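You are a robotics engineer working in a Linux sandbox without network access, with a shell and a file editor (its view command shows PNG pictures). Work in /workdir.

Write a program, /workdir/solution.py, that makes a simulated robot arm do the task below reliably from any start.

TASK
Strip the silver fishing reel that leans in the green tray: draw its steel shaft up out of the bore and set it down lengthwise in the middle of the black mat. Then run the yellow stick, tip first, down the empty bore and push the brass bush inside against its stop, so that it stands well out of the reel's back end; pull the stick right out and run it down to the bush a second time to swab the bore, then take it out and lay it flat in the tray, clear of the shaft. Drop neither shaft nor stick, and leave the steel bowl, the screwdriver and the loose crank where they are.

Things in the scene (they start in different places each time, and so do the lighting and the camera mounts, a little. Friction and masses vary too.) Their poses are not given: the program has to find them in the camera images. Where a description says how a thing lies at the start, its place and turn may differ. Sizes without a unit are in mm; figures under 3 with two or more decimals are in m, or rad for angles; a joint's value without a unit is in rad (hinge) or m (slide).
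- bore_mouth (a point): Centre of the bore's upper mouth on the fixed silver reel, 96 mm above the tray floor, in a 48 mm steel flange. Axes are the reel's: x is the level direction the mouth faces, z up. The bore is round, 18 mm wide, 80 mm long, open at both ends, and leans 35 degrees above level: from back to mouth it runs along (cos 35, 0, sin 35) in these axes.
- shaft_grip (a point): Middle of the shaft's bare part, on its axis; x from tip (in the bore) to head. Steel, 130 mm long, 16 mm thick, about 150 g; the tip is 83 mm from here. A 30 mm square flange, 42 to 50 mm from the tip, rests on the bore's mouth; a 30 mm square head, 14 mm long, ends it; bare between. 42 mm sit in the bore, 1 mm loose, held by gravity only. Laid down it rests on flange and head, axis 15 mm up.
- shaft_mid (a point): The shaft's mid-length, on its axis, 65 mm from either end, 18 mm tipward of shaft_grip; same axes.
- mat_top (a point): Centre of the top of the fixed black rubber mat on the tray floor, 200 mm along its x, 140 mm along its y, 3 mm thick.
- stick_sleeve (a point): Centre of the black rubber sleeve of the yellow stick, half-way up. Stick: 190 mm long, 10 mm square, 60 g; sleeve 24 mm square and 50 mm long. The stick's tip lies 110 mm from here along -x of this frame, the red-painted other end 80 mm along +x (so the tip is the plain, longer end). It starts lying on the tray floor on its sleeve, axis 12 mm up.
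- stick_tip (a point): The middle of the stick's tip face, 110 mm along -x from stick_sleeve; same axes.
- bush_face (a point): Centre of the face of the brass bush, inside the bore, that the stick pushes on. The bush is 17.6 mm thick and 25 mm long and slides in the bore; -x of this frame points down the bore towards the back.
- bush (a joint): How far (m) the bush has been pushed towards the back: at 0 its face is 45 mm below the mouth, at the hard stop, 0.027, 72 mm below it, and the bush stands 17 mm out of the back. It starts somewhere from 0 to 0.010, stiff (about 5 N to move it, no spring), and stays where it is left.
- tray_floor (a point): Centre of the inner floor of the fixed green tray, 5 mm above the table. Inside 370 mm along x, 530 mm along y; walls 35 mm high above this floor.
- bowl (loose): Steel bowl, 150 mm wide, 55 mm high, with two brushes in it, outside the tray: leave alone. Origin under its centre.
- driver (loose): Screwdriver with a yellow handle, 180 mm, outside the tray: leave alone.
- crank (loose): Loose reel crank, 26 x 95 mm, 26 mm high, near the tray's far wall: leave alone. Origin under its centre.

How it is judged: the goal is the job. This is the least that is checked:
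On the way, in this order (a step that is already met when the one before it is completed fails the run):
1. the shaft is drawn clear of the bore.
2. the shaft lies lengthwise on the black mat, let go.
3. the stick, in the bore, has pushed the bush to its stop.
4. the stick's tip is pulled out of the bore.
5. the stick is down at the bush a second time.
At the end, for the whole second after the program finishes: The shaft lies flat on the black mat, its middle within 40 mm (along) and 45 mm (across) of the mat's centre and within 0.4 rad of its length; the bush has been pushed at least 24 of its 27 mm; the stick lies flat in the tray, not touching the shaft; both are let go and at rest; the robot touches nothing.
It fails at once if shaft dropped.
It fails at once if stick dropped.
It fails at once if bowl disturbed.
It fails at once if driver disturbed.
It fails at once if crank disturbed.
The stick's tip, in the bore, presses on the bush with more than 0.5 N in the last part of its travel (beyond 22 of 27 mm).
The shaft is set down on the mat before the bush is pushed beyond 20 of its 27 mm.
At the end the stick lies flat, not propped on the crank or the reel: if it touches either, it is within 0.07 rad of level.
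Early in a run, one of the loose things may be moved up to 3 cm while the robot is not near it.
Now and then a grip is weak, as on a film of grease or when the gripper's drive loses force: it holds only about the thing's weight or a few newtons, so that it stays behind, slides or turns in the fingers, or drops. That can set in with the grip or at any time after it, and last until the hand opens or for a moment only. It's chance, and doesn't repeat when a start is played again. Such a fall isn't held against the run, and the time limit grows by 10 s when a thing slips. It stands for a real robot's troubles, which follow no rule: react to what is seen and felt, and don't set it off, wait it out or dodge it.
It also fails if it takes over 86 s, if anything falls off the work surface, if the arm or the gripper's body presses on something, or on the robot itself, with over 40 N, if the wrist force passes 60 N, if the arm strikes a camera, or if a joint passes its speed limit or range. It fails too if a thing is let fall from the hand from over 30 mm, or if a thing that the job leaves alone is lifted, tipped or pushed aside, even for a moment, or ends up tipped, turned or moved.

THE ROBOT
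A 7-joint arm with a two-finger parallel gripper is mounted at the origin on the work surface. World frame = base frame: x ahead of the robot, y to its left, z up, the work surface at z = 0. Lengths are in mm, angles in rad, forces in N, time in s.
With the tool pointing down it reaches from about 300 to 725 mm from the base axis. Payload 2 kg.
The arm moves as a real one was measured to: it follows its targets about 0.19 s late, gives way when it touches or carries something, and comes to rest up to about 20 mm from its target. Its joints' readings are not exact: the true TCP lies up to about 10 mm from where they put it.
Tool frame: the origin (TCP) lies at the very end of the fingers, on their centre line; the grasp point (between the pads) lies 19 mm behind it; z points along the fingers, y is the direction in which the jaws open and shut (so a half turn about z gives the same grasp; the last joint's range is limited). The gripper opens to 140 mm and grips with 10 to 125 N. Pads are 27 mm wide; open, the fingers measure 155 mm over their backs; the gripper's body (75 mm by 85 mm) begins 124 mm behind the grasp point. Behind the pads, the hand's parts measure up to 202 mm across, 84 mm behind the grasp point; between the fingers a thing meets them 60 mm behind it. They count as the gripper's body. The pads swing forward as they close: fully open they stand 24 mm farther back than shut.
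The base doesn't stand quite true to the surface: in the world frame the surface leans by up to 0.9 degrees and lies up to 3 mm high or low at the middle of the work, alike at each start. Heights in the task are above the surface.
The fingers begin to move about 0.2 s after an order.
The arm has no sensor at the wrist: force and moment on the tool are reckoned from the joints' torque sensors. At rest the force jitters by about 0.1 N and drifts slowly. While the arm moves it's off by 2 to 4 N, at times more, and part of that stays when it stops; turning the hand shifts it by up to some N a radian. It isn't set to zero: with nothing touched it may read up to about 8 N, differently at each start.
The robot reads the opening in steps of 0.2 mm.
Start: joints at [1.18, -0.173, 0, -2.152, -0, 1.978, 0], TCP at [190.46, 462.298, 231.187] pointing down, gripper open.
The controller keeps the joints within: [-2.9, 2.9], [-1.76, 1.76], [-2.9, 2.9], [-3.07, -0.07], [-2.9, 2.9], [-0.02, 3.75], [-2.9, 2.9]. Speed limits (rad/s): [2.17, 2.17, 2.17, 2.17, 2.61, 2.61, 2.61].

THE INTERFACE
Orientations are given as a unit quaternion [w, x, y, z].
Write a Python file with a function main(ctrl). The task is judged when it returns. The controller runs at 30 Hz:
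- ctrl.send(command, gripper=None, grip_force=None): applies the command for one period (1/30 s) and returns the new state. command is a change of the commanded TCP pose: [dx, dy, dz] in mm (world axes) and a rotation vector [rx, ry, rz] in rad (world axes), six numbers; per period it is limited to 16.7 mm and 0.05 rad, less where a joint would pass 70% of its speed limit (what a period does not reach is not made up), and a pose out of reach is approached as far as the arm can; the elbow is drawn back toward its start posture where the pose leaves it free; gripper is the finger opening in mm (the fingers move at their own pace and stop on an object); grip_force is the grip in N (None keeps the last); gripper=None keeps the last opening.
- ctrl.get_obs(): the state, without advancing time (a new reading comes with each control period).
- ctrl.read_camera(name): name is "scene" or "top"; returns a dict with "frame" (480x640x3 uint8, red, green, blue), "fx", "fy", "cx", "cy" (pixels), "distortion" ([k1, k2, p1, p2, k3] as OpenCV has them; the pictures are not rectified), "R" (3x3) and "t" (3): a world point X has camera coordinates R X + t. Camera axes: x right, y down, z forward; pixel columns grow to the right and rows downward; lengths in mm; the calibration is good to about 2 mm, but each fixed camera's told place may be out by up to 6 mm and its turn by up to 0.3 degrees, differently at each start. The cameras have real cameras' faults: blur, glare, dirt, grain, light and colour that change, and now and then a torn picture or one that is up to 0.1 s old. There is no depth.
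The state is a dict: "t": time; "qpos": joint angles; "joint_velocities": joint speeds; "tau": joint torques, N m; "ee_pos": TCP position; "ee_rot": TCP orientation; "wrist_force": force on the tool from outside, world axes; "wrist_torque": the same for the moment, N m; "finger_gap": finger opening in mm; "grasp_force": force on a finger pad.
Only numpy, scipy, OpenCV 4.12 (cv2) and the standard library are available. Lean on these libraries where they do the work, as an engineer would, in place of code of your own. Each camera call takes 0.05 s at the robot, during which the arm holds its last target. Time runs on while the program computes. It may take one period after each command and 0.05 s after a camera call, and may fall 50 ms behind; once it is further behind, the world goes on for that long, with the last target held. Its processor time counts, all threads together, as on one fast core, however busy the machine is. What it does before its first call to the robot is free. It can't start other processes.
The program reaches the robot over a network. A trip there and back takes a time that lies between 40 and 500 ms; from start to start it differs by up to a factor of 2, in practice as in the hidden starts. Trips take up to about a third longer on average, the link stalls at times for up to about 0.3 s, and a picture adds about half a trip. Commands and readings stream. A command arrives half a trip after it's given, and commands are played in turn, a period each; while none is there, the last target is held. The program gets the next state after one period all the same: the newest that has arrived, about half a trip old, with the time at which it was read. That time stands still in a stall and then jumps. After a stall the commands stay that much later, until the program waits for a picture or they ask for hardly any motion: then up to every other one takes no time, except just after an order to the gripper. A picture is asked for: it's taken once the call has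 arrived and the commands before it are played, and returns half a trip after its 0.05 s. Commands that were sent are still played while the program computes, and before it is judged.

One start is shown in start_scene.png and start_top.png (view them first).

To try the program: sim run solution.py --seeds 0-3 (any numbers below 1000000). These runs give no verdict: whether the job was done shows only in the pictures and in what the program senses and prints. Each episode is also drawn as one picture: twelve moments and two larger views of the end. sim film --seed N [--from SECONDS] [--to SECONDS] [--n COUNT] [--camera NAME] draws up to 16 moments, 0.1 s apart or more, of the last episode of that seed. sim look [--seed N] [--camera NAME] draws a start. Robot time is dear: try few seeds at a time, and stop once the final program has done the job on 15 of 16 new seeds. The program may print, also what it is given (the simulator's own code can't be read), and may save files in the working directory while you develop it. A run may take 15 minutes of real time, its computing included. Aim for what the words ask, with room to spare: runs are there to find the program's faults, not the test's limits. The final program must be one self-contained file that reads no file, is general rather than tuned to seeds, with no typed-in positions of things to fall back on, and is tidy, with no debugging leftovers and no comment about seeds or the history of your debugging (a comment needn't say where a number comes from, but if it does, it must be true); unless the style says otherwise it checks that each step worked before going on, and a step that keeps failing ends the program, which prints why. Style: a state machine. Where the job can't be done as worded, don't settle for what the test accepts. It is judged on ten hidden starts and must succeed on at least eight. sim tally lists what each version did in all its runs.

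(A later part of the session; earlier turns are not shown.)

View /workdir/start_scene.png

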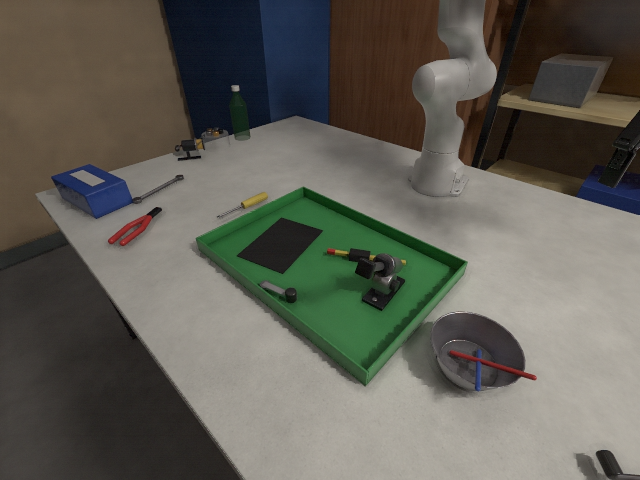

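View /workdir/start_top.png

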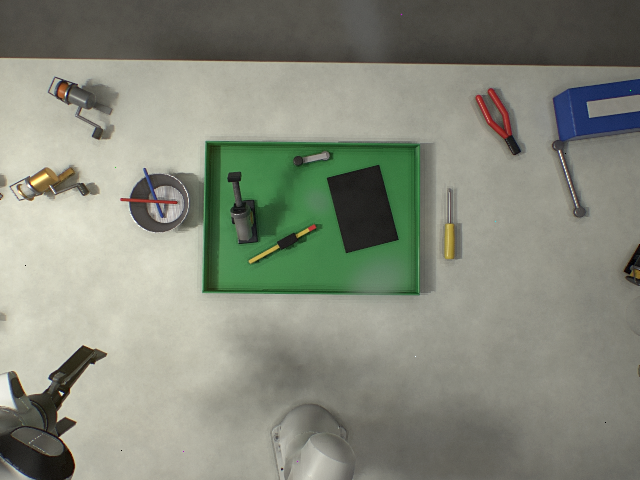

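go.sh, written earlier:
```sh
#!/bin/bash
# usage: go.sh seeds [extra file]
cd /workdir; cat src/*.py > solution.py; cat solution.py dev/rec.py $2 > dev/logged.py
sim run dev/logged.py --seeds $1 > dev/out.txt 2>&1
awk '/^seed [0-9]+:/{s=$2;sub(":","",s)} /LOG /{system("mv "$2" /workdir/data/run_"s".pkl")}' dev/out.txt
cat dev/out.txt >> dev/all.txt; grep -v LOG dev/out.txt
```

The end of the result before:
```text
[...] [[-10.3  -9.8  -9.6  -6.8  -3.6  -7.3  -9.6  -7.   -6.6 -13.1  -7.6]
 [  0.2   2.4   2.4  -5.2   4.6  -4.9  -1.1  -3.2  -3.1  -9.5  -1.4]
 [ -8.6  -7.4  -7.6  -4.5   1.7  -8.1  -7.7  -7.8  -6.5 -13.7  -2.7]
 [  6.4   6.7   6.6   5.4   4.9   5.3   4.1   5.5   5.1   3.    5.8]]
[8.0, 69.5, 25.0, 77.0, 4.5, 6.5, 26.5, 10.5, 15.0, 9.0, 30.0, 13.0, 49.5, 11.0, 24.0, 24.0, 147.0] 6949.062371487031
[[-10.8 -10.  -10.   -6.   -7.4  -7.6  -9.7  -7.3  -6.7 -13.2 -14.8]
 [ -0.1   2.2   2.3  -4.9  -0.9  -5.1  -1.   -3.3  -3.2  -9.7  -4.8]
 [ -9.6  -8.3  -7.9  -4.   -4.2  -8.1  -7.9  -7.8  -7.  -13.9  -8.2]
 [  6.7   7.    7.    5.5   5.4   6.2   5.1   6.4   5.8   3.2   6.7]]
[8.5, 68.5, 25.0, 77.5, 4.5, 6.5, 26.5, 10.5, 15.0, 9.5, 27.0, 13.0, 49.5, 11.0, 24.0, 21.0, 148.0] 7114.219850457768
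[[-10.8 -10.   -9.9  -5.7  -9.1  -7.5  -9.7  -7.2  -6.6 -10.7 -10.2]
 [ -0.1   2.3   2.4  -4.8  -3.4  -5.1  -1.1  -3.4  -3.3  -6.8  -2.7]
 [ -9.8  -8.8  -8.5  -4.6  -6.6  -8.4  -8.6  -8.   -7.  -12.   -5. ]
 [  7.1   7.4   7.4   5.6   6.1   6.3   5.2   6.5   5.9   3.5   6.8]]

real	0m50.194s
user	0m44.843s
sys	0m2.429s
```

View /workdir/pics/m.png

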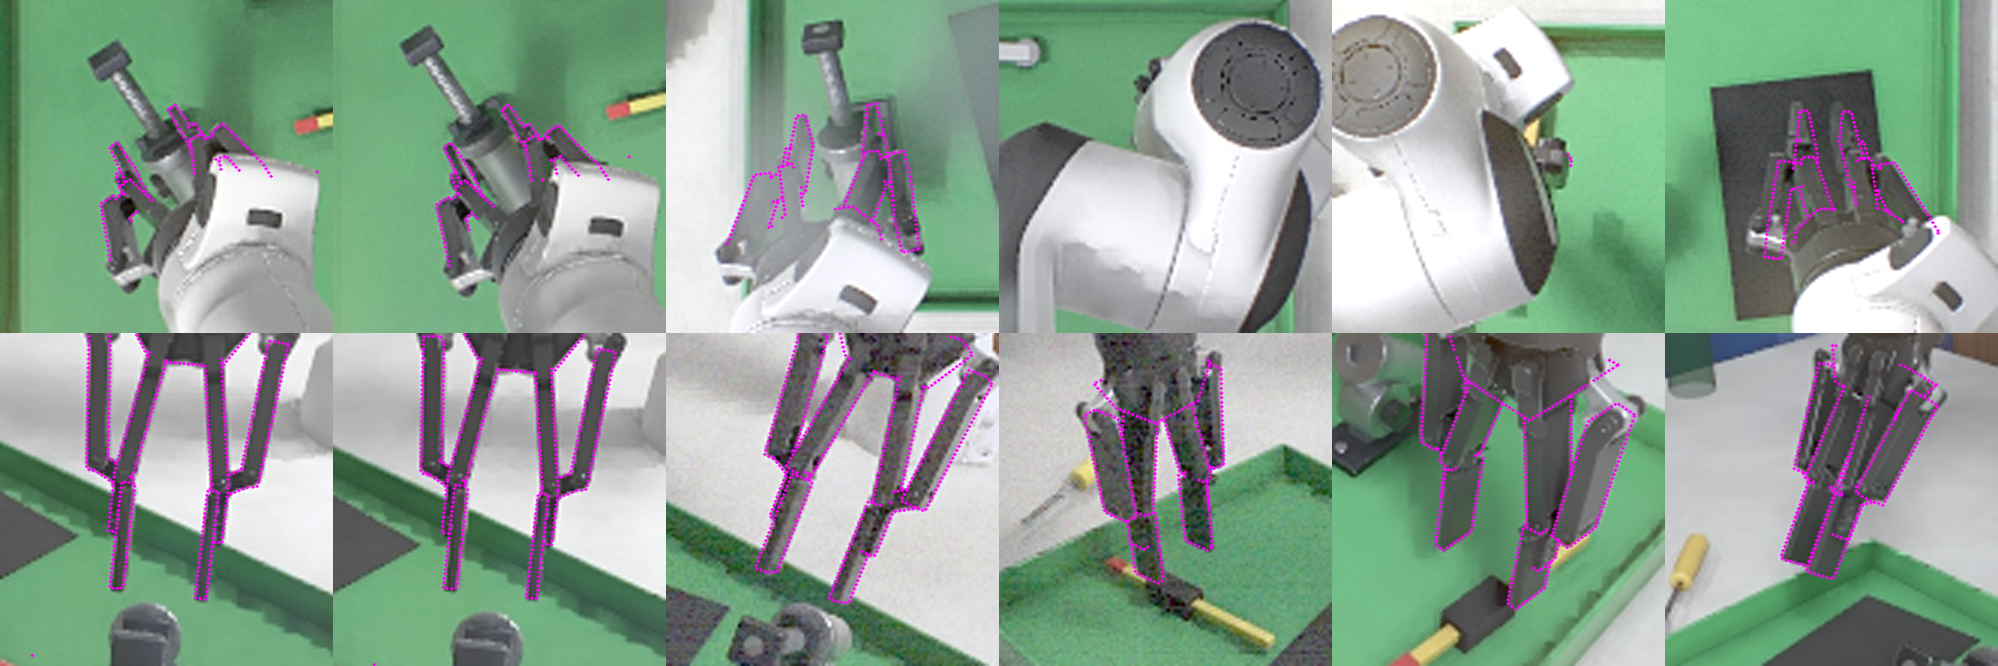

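```bash
cd /workdir; python3 - <<'E'
import sys,re;sys.path.insert(0,'dev');from ed import Ed
HP=[8, 69.5, 25, 77.5, 4.3, 7, 26.5, 10.5, 15, 9.5, 28, 13, 49.5, 11, 24, 22, 147.5]
with Ed('a_geometry.py') as e:
    e.t=e.t[:e.t.index("\nHP = ")];e.t=re.sub(r'HP\[(\d+)\]',lambda m:str(HP[int(m[1])]),e.t)
with Ed('b_vision.py') as e:
    e.r('''    points, normals, cues = outline(view.camera, parts, pose, blockers)
    pixels = view.camera.project(carry(pose, points[:, None] + shifts))''','''    points, normals, cues = (values[::3] for values in outline(view.camera, parts, pose, blockers))
    pixels = view.camera.project(carry(pose, points[:, None] + shifts))''')
    e.r("2.3 * doubt + 1, 2.3)","2.3 * doubt + 1, 2.5)");e.r("scores - (norm","scores - 0.6 * (norm")
with Ed('d_plan.py') as e:
    e.d('hand_points','''
def hand_points(gap):
    """Points spread over the gripper, for clearance checks."""
    pairs = np.array([pair for part in hand_parts(gap)[:-2] for pair in itertools.combinations(part.corners, 2)])
    points = np.concatenate([s * pairs[:, 0] + (1 - s) * pairs[:, 1] for s in (0, 1, 0.5, 0.25, 0.75)])
    knuckles = grid((-14, 14), (-68, 68), [-165])
    return np.r_[points[np.unique((points / 7).round(), axis=0, return_index=True)[1]], knuckles]
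''')
with Ed('e_job.py') as e:
    e.d('sight_fingers','''
    def sight_fingers(self, views):
        """Correct the arm's idea of where it is by where the cameras see the fingers. Says if they were seen."""
        parts, pose = self.arm.hand
        blockers = [self.arm.forearm, *self.obstacles()]
        seen, support = find_fingers(views, parts, pose, 3 if self.triangulated else 9, blockers)
        if support < 0.3:
            return False
        offset = minus(seen, pose)[:3]
        if len(outline(views[0].camera, parts, seen, blockers)[0]) > 80:
            self.triangulated = True
        elif self.triangulated:  # the wrist hides them from above, and one camera says little about depth
            ray = minus(views[1].camera.pose, seen)[:3]
            offset -= ray * (offset @ ray) / (ray @ ray)
        self.arm.correct(offset)
        return True
''')
    e.r("or arm.bias.any() or","or self.triangulated or")
    e.r("        self.strokes = 0\n","        self.triangulated = False  # both cameras have seen the fingers\n        self.strokes = 0\n")
E
dev/go.sh 1-4
```

```text
seed 1: ran (54.94 s, 2.33 s of it while the program computed)
  peaks (forces smoothed over 0.04 s; joint_speed as a share of its limit): {'wrist_N': 19.83, 'joint_speed': 0.61}
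  printed:
      0.0 s  SURVEY
      0.9 s  GRASP_SHAFT
            fingers True sup 0.70 [-10.32  -0.01  -9.3 ] cpu 0.21
      7.4 s  DRAW_SHAFT
      9.2 s  LAY_SHAFT
            held True sup 0.86 moved [-4.46 -4.22 -0.84] [ 0.    1.5  -0.02] tip [-186.7  -157.19  209.34] cpu 0.08
     15.5 s  INSPECT
            stick [ 54.86 -60.72  12.2 ] yaw 1.80 tilt 0.010 sup 0.79 cpu 0.21
            shaft [ -38.53 -158.52   15.67] yaw -0.08 tilt 0.002 cpu 0.15
     18.2 s  the shaft is 1 mm along and -3 mm across from the mat's middle, 0.03 rad askew
     18.2 s  GRASP_STICK
            fingers True sup 0.39 [-9.45 -1.42 -8.58] cpu 0.06
     23.9 s  CARRY_STICK
            held True sup 0.53 moved [-2.69  3.65 -2.8 ] [0.   0.39 0.3 ] tip [25.12  1.12 -4.09] cpu 0.28
     28.2 s  ENTER_BORE
            held True sup 0.56 moved [-1.64  1.66 -0.52] [-0.    0.25  0.15] tip [12.43  0.65 -0.92] cpu 0.31
     32.0 s  PUSH_BUSH
     34.7 s  stroke 1: stop felt 73.0 mm below the mouth
     34.7 s  WITHDRAW
            held True sup 0.65 moved [-0.9  -0.79 -0.05] [ 0.    1.19 -0.92] tip [16.07 -0.04  2.1 ] cpu 0.06
     37.0 s  ENTER_BORE
     39.0 s  PUSH_BUSH
     42.0 s  stroke 2: stop felt 74.2 mm below the mouth
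     42.0 s  WITHDRAW
            held True sup 0.66 moved [1.22 0.36 0.25] [-0.    0.3  -0.78] tip [20.14  0.85  0.95] cpu 0.05
     44.5 s  LAY_STICK
            held True sup 0.81 moved [-3.4  -2.21  1.26] [-0.    1.17  0.6 ] tip [-92.39 -78.79 140.7 ] cpu 0.06
     50.5 s  INSPECT
            stick [38.23 -0.44 12.29] yaw 0.27 tilt 0.005 sup 0.94 cpu 0.21
            shaft [ -38.42 -157.76   16.12] yaw -0.03 tilt 0.002 cpu 0.11
     53.3 s  the shaft is 1 mm along and -3 mm across from the mat's middle, 0.02 rad askew
     53.3 s  done: shaft on the mat, bush at its stop, bore swabbed, stick in the tray
    qmin [-0.24 -0.75 -0.78 -2.68 -0.09  1.88 -1.93] qmax [ 1.18  0.39  0.14 -1.72  1.4   2.98  0.  ]
seed 2: ran (58.04 s, 1.9 s of it while the program computed)
  peaks (forces smoothed over 0.04 s; joint_speed as a share of its limit): {'wrist_N': 17.16, 'joint_speed': 0.57}
  printed:
      0.0 s  SURVEY
      1.0 s  GRASP_SHAFT
            fingers True sup 0.63 [-6.48 -2.86 -9.79] cpu 0.20
      7.6 s  DRAW_SHAFT
      9.4 s  LAY_SHAFT
            held True sup 0.77 moved [-4.97 -1.35 -3.08] [-0.    1.49 -0.01] tip [-62.2  161.48 113.38] cpu 0.08
     15.4 s  INSPECT
            stick [ -15.7  -139.93   12.02] yaw 2.52 tilt 0.006 sup 0.95 cpu 0.22
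            shaft [-23.3  154.78  17.07] yaw -0.27 tilt -0.002 cpu 0.12
     19.3 s  the shaft is 0 mm along and -3 mm across from the mat's middle, 0.00 rad askew
     19.3 s  GRASP_STICK
            fingers True sup 0.55 [-8.6  -1.41 -9.37] cpu 0.05
     25.5 s  CARRY_STICK
            held True sup 0.92 moved [ 2.94  2.55 -2.03] [-0.    3.38 -0.17] tip [34.19  2.65  3.49] cpu 0.07
     31.0 s  ENTER_BORE
            held True sup 0.92 moved [-1.03 -0.73 -0.07] [-0.   -0.01  0.15] tip [13.07 -0.51  1.03] cpu 0.06
     34.4 s  PUSH_BUSH
     37.2 s  stroke 1: stop felt 72.7 mm below the mouth
     37.2 s  WITHDRAW
            held True sup 0.94 moved [ 0.17  0.22 -0.16] [ 0.   -0.07  0.24] tip [17.3   1.27 -0.78] cpu 0.06
     39.9 s  ENTER_BORE
     42.0 s  PUSH_BUSH
     44.9 s  stroke 2: stop felt 72.6 mm below the mouth
     44.9 s  WITHDRAW
            held True sup 0.92 moved [ 0.26  0.11 -0.07] [-0.    0.01  0.05] tip [17.38  0.53 -0.92] cpu 0.06
     47.4 s  LAY_STICK
            held True sup 0.94 moved [-1.5  -2.27  0.37] [ 0.   -0.34  0.08] tip [  -8.68 -107.24   71.79] cpu 0.05
     53.4 s  INSPECT
            stick [ 62.37 -94.72  11.75] yaw 0.00 tilt -0.002 sup 0.95 cpu 0.22
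            shaft [-23.6  154.72  16.98] yaw -0.27 tilt -0.001 cpu 0.14
     56.3 s  the shaft is 1 mm along and -3 mm across from the mat's middle, 0.00 rad askew
     56.3 s  done: shaft on the mat, bush at its stop, bore swabbed, stick in the tray
    qmin [-0.17 -0.79 -0.32 -2.78 -0.85  1.39 -2.5 ] qmax [ 1.18  0.77  0.17 -1.12  0.05  3.15  0.56]
seed 3: ran (53.99 s, 2.07 s of it while the program computed)
  peaks (forces smoothed over 0.04 s; joint_speed as a share of its limit): {'wrist_N': 18.89, 'joint_speed': 0.58}
  printed:
      0.0 s  SURVEY
      0.9 s  GRASP_SHAFT
            fingers True sup 0.61 [-7.02 -4.02 -7.63] cpu 0.24
      7.5 s  DRAW_SHAFT
      9.1 s  LAY_SHAFT
            held True sup 0.82 moved [ 1.14  0.25 -0.62] [ 0.    1.02 -0.08] tip [ -43.63 -187.82  107.69] cpu 0.08
     15.3 s  INSPECT
            stick [ 60.73 210.6   11.78] yaw -0.11 tilt -0.001 sup 0.99 cpu 0.30
            shaft [ -32.6  -142.39   17.  ] yaw 0.14 tilt 0.001 cpu 0.12
     18.1 s  the shaft is 2 mm along and 2 mm across from the mat's middle, 0.00 rad askew
     18.1 s  GRASP_STICK
            fingers True sup 0.50 [-8.61 -1.14 -7.59] cpu 0.06
     24.1 s  CARRY_STICK
            held True sup 0.80 moved [ 1.26 -2.92 -2.67] [-0.    0.02 -0.93] tip [32.14 -0.07 -1.39] cpu 0.06
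     27.9 s  ENTER_BORE
            held True sup 0.81 moved [0.15 0.37 0.13] [-0.   -0.09  0.13] tip [15.64  1.85  0.2 ] cpu 0.06
     31.2 s  PUSH_BUSH
     34.0 s  stroke 1: stop felt 72.3 mm below the mouth
     34.0 s  WITHDRAW
            held True sup 0.79 moved [0.15 0.43 0.02] [-0.    0.   -0.04] tip [17.42  2.1  -0.87] cpu 0.06
     36.4 s  ENTER_BORE
     38.4 s  PUSH_BUSH
     41.1 s  stroke 2: stop felt 71.9 mm below the mouth
     41.1 s  WITHDRAW
            held True sup 0.81 moved [0.18 0.48 0.02] [ 0.   -0.01 -0.11] tip [18.4   1.78 -0.9 ] cpu 0.05
     43.6 s  LAY_STICK
            held True sup 0.83 moved [-1.54  2.62  2.17] [-0.    0.16  0.45] tip [ 5.16 87.14 72.91] cpu 0.06
     49.5 s  INSPECT
            stick [ 58.22 121.32  11.89] yaw -0.02 tilt -0.000 sup 0.98 cpu 0.29
            shaft [ -32.54 -141.89   16.96] yaw 0.13 tilt 0.001 cpu 0.10
     52.3 s  the shaft is 2 mm along and 2 mm across from the mat's middle, 0.00 rad askew
     52.3 s  done: shaft on the mat, bush at its stop, bore swabbed, stick in the tray
    qmin [-0.43 -0.76 -0.24 -2.83 -0.42  1.9  -0.44] qmax [ 1.18  0.48  0.44 -1.63  0.1   3.35  0.5 ]
seed 4: ran (57.62 s, 2.06 s of it while the program computed)
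  peaks (forces smoothed over 0.04 s; joint_speed as a share of its limit): {'wrist_N': 21.72, 'joint_speed': 0.68}
  printed:
      0.0 s  SURVEY
      0.8 s  GRASP_SHAFT
            fingers True sup 0.62 [-10.12  -2.73  -8.8 ] cpu 0.21
      7.9 s  DRAW_SHAFT
      9.7 s  LAY_SHAFT
            held True sup 0.84 moved [ 0.15 -0.63 -2.2 ] [0.   1.01 0.23] tip [ -67.33 -242.94  121.48] cpu 0.10
     15.6 s  INSPECT
            stick [-80.46 -48.93  11.94] yaw 1.92 tilt 0.010 sup 0.86 cpu 0.27
            shaft [  39.5  -153.75   16.03] yaw 0.25 tilt 0.004 cpu 0.13
     18.5 s  the shaft is -1 mm along and -3 mm across from the mat's middle, 0.00 rad askew
     18.5 s  GRASP_STICK
            fingers True sup 0.46 [-12.51  -2.5   -6.38] cpu 0.05
     24.5 s  CARRY_STICK
            held True sup 0.80 moved [-3.19  0.34 -5.95] [0.01 3.48 0.22] tip [25.88 -1.53 -0.76] cpu 0.07
     28.9 s  ENTER_BORE
            held True sup 0.88 moved [-1.52 -0.93 -0.46] [-0.    0.08  0.2 ] tip [13.8  -2.06  0.32] cpu 0.06
     31.9 s  PUSH_BUSH
     35.3 s  stroke 1: stop felt 73.1 mm below the mouth
     35.3 s  WITHDRAW
            held True sup 0.85 moved [2.94 1.36 0.31] [ 0.    0.01 -0.57] tip [19.53  3.35 -3.56] cpu 0.06
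     38.4 s  ENTER_BORE
            held True sup 0.86 moved [-2.26 -1.36 -0.14] [-0.   -0.15  0.24] tip [11.26 -1.21 -0.51] cpu 0.05
     41.7 s  PUSH_BUSH
     44.6 s  stroke 2: stop felt 72.5 mm below the mouth
     44.6 s  WITHDRAW
            held True sup 0.88 moved [-0.42 -1.38 -0.4 ] [-0.    0.39 -0.27] tip [17.76  0.16 -1.88] cpu 0.05
     47.1 s  LAY_STICK
            held True sup 0.87 moved [-2.33  3.21  0.57] [-0.    0.46 -0.14] tip [-44.74 137.61 100.1 ] cpu 0.26
     53.1 s  INSPECT
            stick [ 61.34 204.04  11.59] yaw -0.00 tilt -0.001 sup 0.86 cpu 0.27
            shaft [  39.88 -154.64   16.59] yaw 0.24 tilt 0.004 cpu 0.11
     55.9 s  the shaft is -2 mm along and -2 mm across from the mat's middle, 0.01 rad askew
     55.9 s  done: shaft on the mat, bush at its stop, bore swabbed, stick in the tray
    qmin [-0.23 -0.7  -0.45 -2.67 -0.47  1.94 -2.05] qmax [ 1.18  0.46  0.21 -1.73  0.39  3.38  0.43]
seed 1 drawn, picture: /workdir/pics/film_18_1.png
seed 2 drawn, picture: /workdir/pics/film_18_2.png
seed 3 drawn, picture: /workdir/pics/film_18_3.png
seed 4 drawn, picture: /workdir/pics/film_18_4.png
4 run
```

View /workdir/pics/film_18_4.png

```bash
cd /workdir; python3 dev/show.py 4 4 54
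```

View /workdir/pics/p.png

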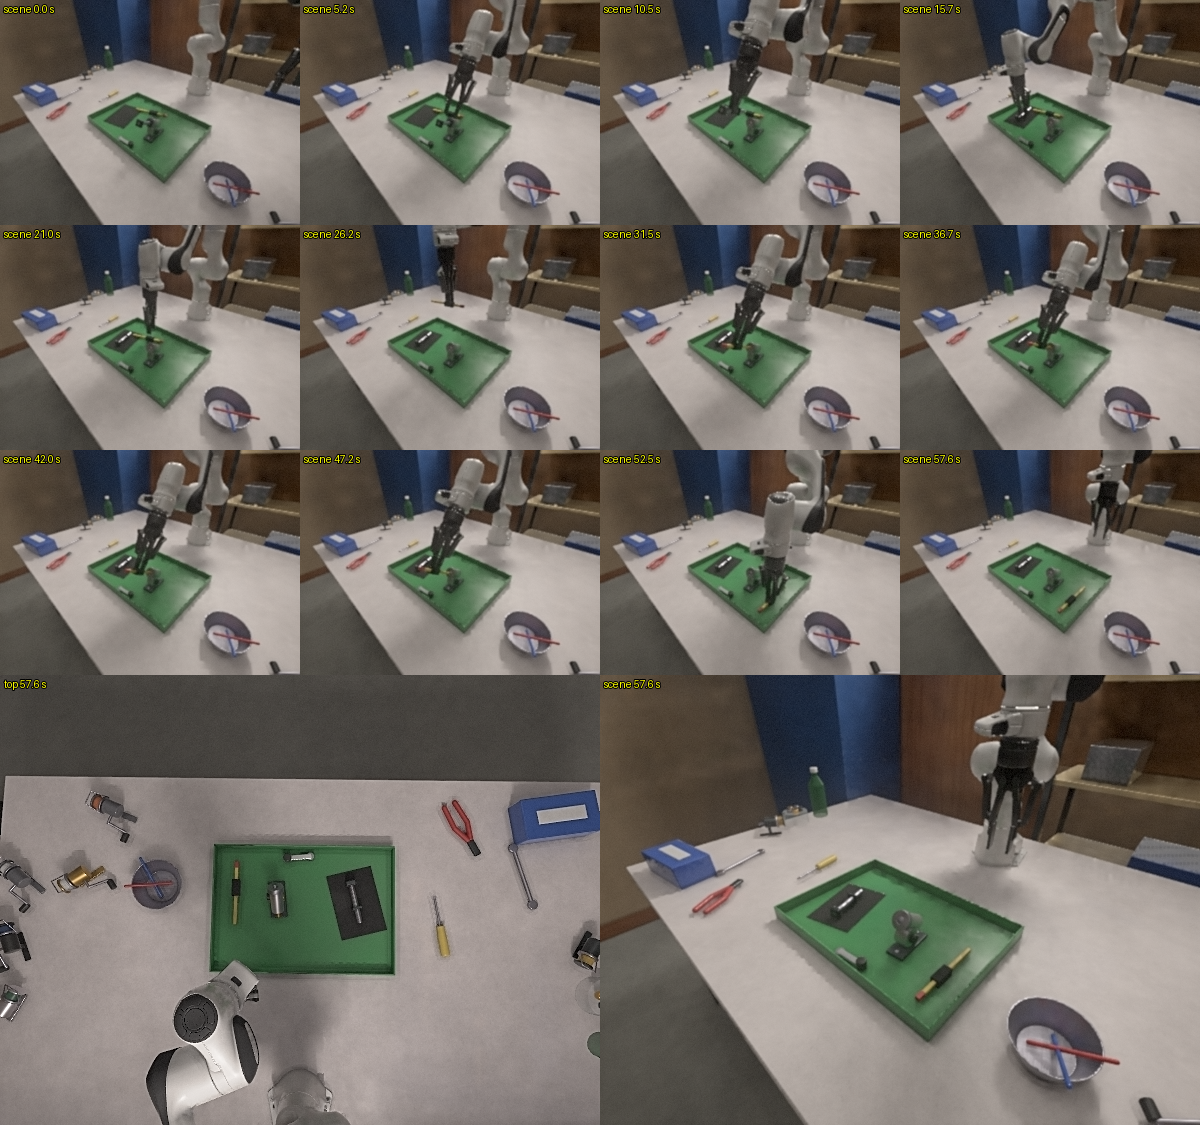

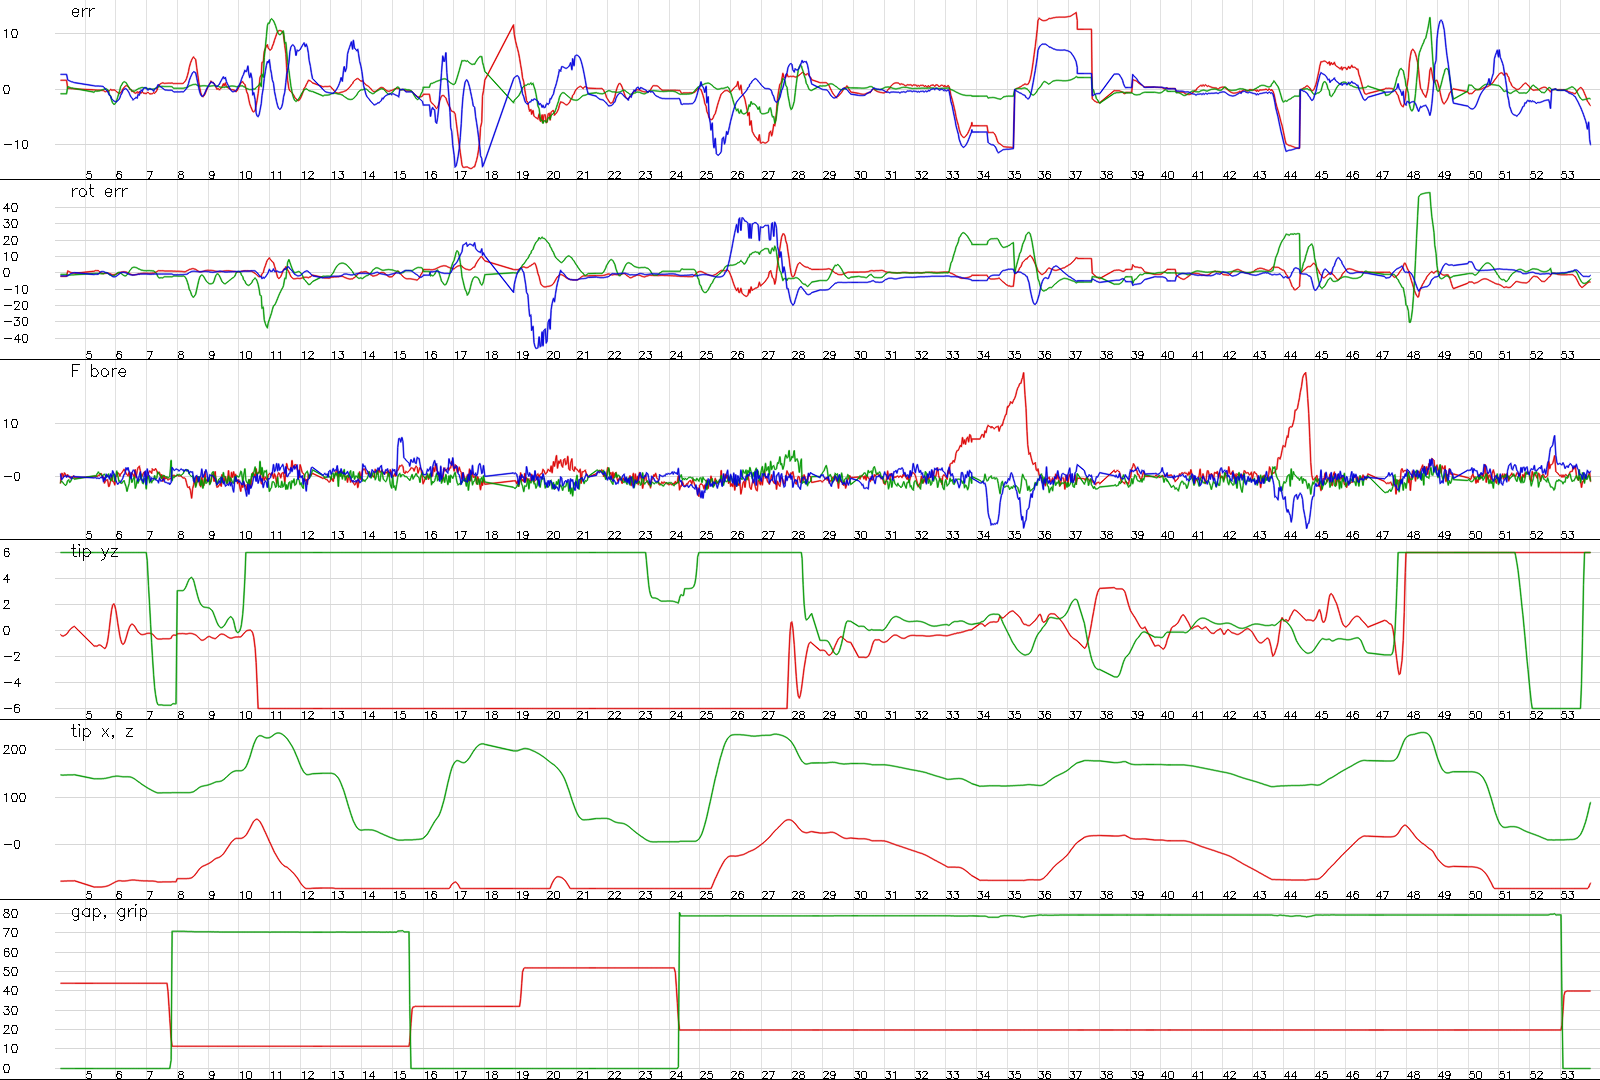

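```bash
cd /workdir; for s in $(seq 48 127); do p=$(sim look --seed $s --camera top | awk '{print $2}'); mv $p looks/top_$s.png; done; cat > dev/dry2.py <<'E'
# stills carry no calibration: borrow one and slide it until the tray is where it usually is
exec(open('dev/dry.py').read().split("if __name__")[0])
d0=pickle.load(open('data/s3.pkl','rb'));T=[]
align_cameras=lambda v,t,th:[t]+[p for _,p in th]
for s in map(int,sys.argv[1:]) if len(sys.argv)>1 else range(8,128):
    sh=dict(d0['top'][0],frame=cv2.imread(f'looks/top_{s}.png')[...,::-1].copy());c=Camera(sh)
    try:
        t=find_tray(View(c,[sh['frame']]));P=inv(shift(538,-2,5)@inv(t)@c.pose);sh.update(R=P[:3,:3],t=P[:3,3])
        j=dry(dict(obs=d0['obs'],top=[sh]*3,scene=[sh]*3),s)
    except Exception as e: print(s,'FAIL',repr(e));j=None
    im=np.uint8((View(c,[sh['frame']]).colour.clip(0,1))**.7*255)[...,::-1].copy()
    if j:
        for parts,p,col in((MAT,j.mat,(255,255,0)),(REEL[-1:],j.reel,(0,0,255)),(SHAFT[-1:],j.reel@SHAFT_SEAT,(0,0,255)),(CRANK,j.crank,(255,0,255)),(STICK[:1],j.poses['stick'],(255,0,0))):
            for a in parts: cv2.polylines(im,[cv2.convexHull(j.cameras['top'].project(carry(p,a.corners)).round().astype(np.int32))],True,col)
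    im=im[125:315,190:440].copy();cv2.putText(im,str(s),(2,14),0,.5,(0,0,255),2);T.append(im)
while len(T)%10: T.append(T[0]*0)
cv2.imwrite('pics/m.png',cv2.resize(np.vstack([np.hstack(T[i:i+10]) for i in range(0,len(T),10)]),None,fx=.8,fy=.8,interpolation=cv2.INTER_AREA))
E
OMP_NUM_THREADS=1 python3 dev/dry2.py | sed 's/array//g; s/\[0\.[0-9 .]*\] q \[[^]]*\]//; s/  */ /g' | grep -v 'GRASP_SHAFT (.\[-6., 0., 1.\]), 44, True) ((\[0., 0., 1.\]), 52, True)'
```

View /workdir/pics/m.png

```text
8 GRASP_SHAFT (([-6., 0., 1.]), 44, True) (([ 0., 0., -1.]), 52, True) room 19 635 [697.65 -50.32]
10 GRASP_SHAFT (([-6., 0., 1.]), 44, True) (([-1.43, -0.2 , 0.98]), 52, True) room 77 1193 [698. -17.]
17 GRASP_SHAFT (([-6., 0., 1.]), 44, True) (([0., 0., 1.]), 42, True) room 10 684 [703.17 16.34]
19 GRASP_SHAFT (([-6., 0., 1.]), 44, True) (([0., 0., 1.]), 42, True) room 17 494 [679.59 33.52]
22 GRASP_STICK (([-6., 0., -1.]), 44, True) (([0., 0., 1.]), 52, True) room 90 425 [704.59 -11.49]
23 GRASP_SHAFT (([-6., 0., 1.]), 44, True) (([ 0., 0., -1.]), 52, True) room 19 523 [686.49 -13.31]
25 GRASP_SHAFT (([-6., 0., 1.]), 44, True) (([8., 0., 1.]), 42, True) room 13 1017 [682.83 26.34]
26 GRASP_SHAFT (([-6., 0., 1.]), 44, True) (([ 0., 0., -1.]), 52, True) room 24 820 [672.72 44.27]
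27 GRASP_SHAFT (([-6., 0., 1.]), 44, True) (([ 0., 0., -1.]), 42, True) room 8 403 [693. -12.]
28 GRASP_STICK (([-6., 0., 1.]), 44, True) (([0., 0., 1.]), 52, True) room 28 648 [698. -32.]
30 GRASP_SHAFT (([-6., 0., 1.]), 44, True) (([-1.43, -0.2 , 0.98]), 52, True) room 41 453 [660.99 -38.86]
33 GRASP_SHAFT (([-6., 0., 1.]), 44, True) (([ 0., 0., -1.]), 52, True) room 65 674 [676.45 -16.76]
40 GRASP_SHAFT (([-6., 0., 1.]), 44, True) (([0., 0., 1.]), 42, True) room 15 580 [699.59 -11.49]
43 GRASP_SHAFT (([-6., 0., 1.]), 44, True) (([ 2.01, 0.34, -0.94]), 42, True) room 14 550 [681.97 -3.83]
49 GRASP_SHAFT (([-6., 0., 1.]), 44, True) (([-1.43, -0.2 , 0.98]), 52, True) room 61 1082 [699.31 -65.49]
52 GRASP_SHAFT (([-6., 0., 1.]), 44, True) (([1.43, 0.2 , 0.98]), 42, True) room 12 403 [691.37 -12.79]
54 GRASP_SHAFT (([-6., 0., 1.]), 44, True) (([0., 0., 1.]), 42, True) room 16 407 [707.45 22.5 ]
55 GRASP_SHAFT (([-6., 0., 1.]), 44, True) (([ 0., 0., -1.]), 52, False) room 39 476 [675.1 11.93]
58 GRASP_SHAFT (([-6., 0., 1.]), 44, True) (([ 0., 0., -1.]), 52, True) room 45 765 [694.13 -32.15]
59 GRASP_SHAFT (([-6., 0., 1.]), 44, True) (([ 0., 0., -1.]), 52, True) room 42 524 [704.55 -21.76]
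62 GRASP_SHAFT (([-6., 0., 1.]), 44, True) (([ 0., 0., -1.]), 52, True) room 40 626 [674.67 100.11]
65 GRASP_STICK (([-6., 0., 1.]), 44, True) (([0., 0., 1.]), 52, True) room 80 409 [691.52 14.83]
70 GRASP_SHAFT (([-6., 0., 1.]), 44, True) (([ 0., 0., -1.]), 52, True) room 46 507 [698.52 11.41]
78 GRASP_SHAFT (([-6., 0., 1.]), 44, True) (([0., 0., 1.]), 42, True) room 5 731 [706.13 -6.24]
79 GRASP_STICK (([-6., 0., 1.]), 44, True) (([0., 0., 1.]), 52, True) room 61 375 [700.28 -7.61]
80 GRASP_SHAFT (([-7.43, -0.2 , 0.98]), 44, True) (([0., 0., 1.]), 52, True) room 45 765 [698.52 -8.59]
87 GRASP_SHAFT (([-7.43, -0.2 , 0.98]), 44, True) (([0., 0., 1.]), 52, True) room 34 607 [694.31 24.51]
91 GRASP_SHAFT (([-6., 0., 1.]), 44, True) (([ 0., 0., -1.]), 52, True) room 26 385 [700.1 11.93]
97 GRASP_SHAFT (([-6., 0., 1.]), 44, True) (([-1.43, -0.2 , 0.98]), 52, True) room 17 776 [700.1 6.93]
99 GRASP_SHAFT (([-6., 0., 1.]), 44, True) (([0., 0., 1.]), 42, True) room 14 441 [698.35 29.68]
100 GRASP_SHAFT (([-6., 0., 1.]), 44, True) (([-2.1 , -0.39, 0.92]), 52, True) room 41 516 [703. 13.]
101 GRASP_STICK (([-6., 0., 1.]), 44, True) (([0., 0., 1.]), 52, True) room 44 667 [708.27 12.96]
102 GRASP_SHAFT (([-6., 0., 1.]), 44, True) (([ 0., 0., -1.]), 52, True) room 35 714 [663.35 -23.68]
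104 GRASP_SHAFT (([-6., 0., 1.]), 44, True) (([ 0., 0., -1.]), 52, True) room 45 924 [699.44 -6.17]
105 GRASP_SHAFT (([-6., 0., 1.]), 44, True) (([ 0., 0., -1.]), 52, True) room 35 473 [626.94 89.5 ]
106 GRASP_SHAFT (([-6., 0., 1.]), 44, True) (([ 0., 0., -1.]), 52, True) room 42 444 [663. 3.]
110 GRASP_SHAFT (([-6., 0., 1.]), 44, True) (([ 0., 0., -1.]), 52, True) room 27 409 [699.66 -16.83]
114 GRASP_SHAFT (([-6., 0., 1.]), 44, True) (([ 0., 0., -1.]), 52, True) room 31 403 [674.13 -6.85]
115 GRASP_SHAFT (([-6., 0., 1.]), 44, True) (([0., 0., 1.]), 42, True) room 17 588 [705.9 24.07]
117 GRASP_SHAFT (([-6., 0., 1.]), 44, True) (([0., 0., 1.]), 42, True) room 16 740 [699.67 -9.89]
120 GRASP_SHAFT (([-6., 0., 1.]), 44, True) (([ 0., 0., -1.]), 52, False) room 56 1241 [ 688.52 -120.41]
121 GRASP_SHAFT (([-7.43, -0.2 , 0.98]), 44, True) (([-1.43, -0.2 , 0.98]), 52, True) room 40 739 [704.3 4.79]
122 GRASP_SHAFT (([-6., 0., 1.]), 44, True) (([ 0., 0., -1.]), 52, True) room 33 706 [701.97 21.17]
123 GRASP_SHAFT (([-7.43, -0.2 , 0.98]), 44, True) (([-1.43, -0.2 , 0.98]), 52, True) room 41 880 [695.1 -33.07]
124 GRASP_SHAFT (([-6., 0., 1.]), 44, True) (([ 0., 0., -1.]), 42, True) room 15 454 [701.13 -26.24]
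```

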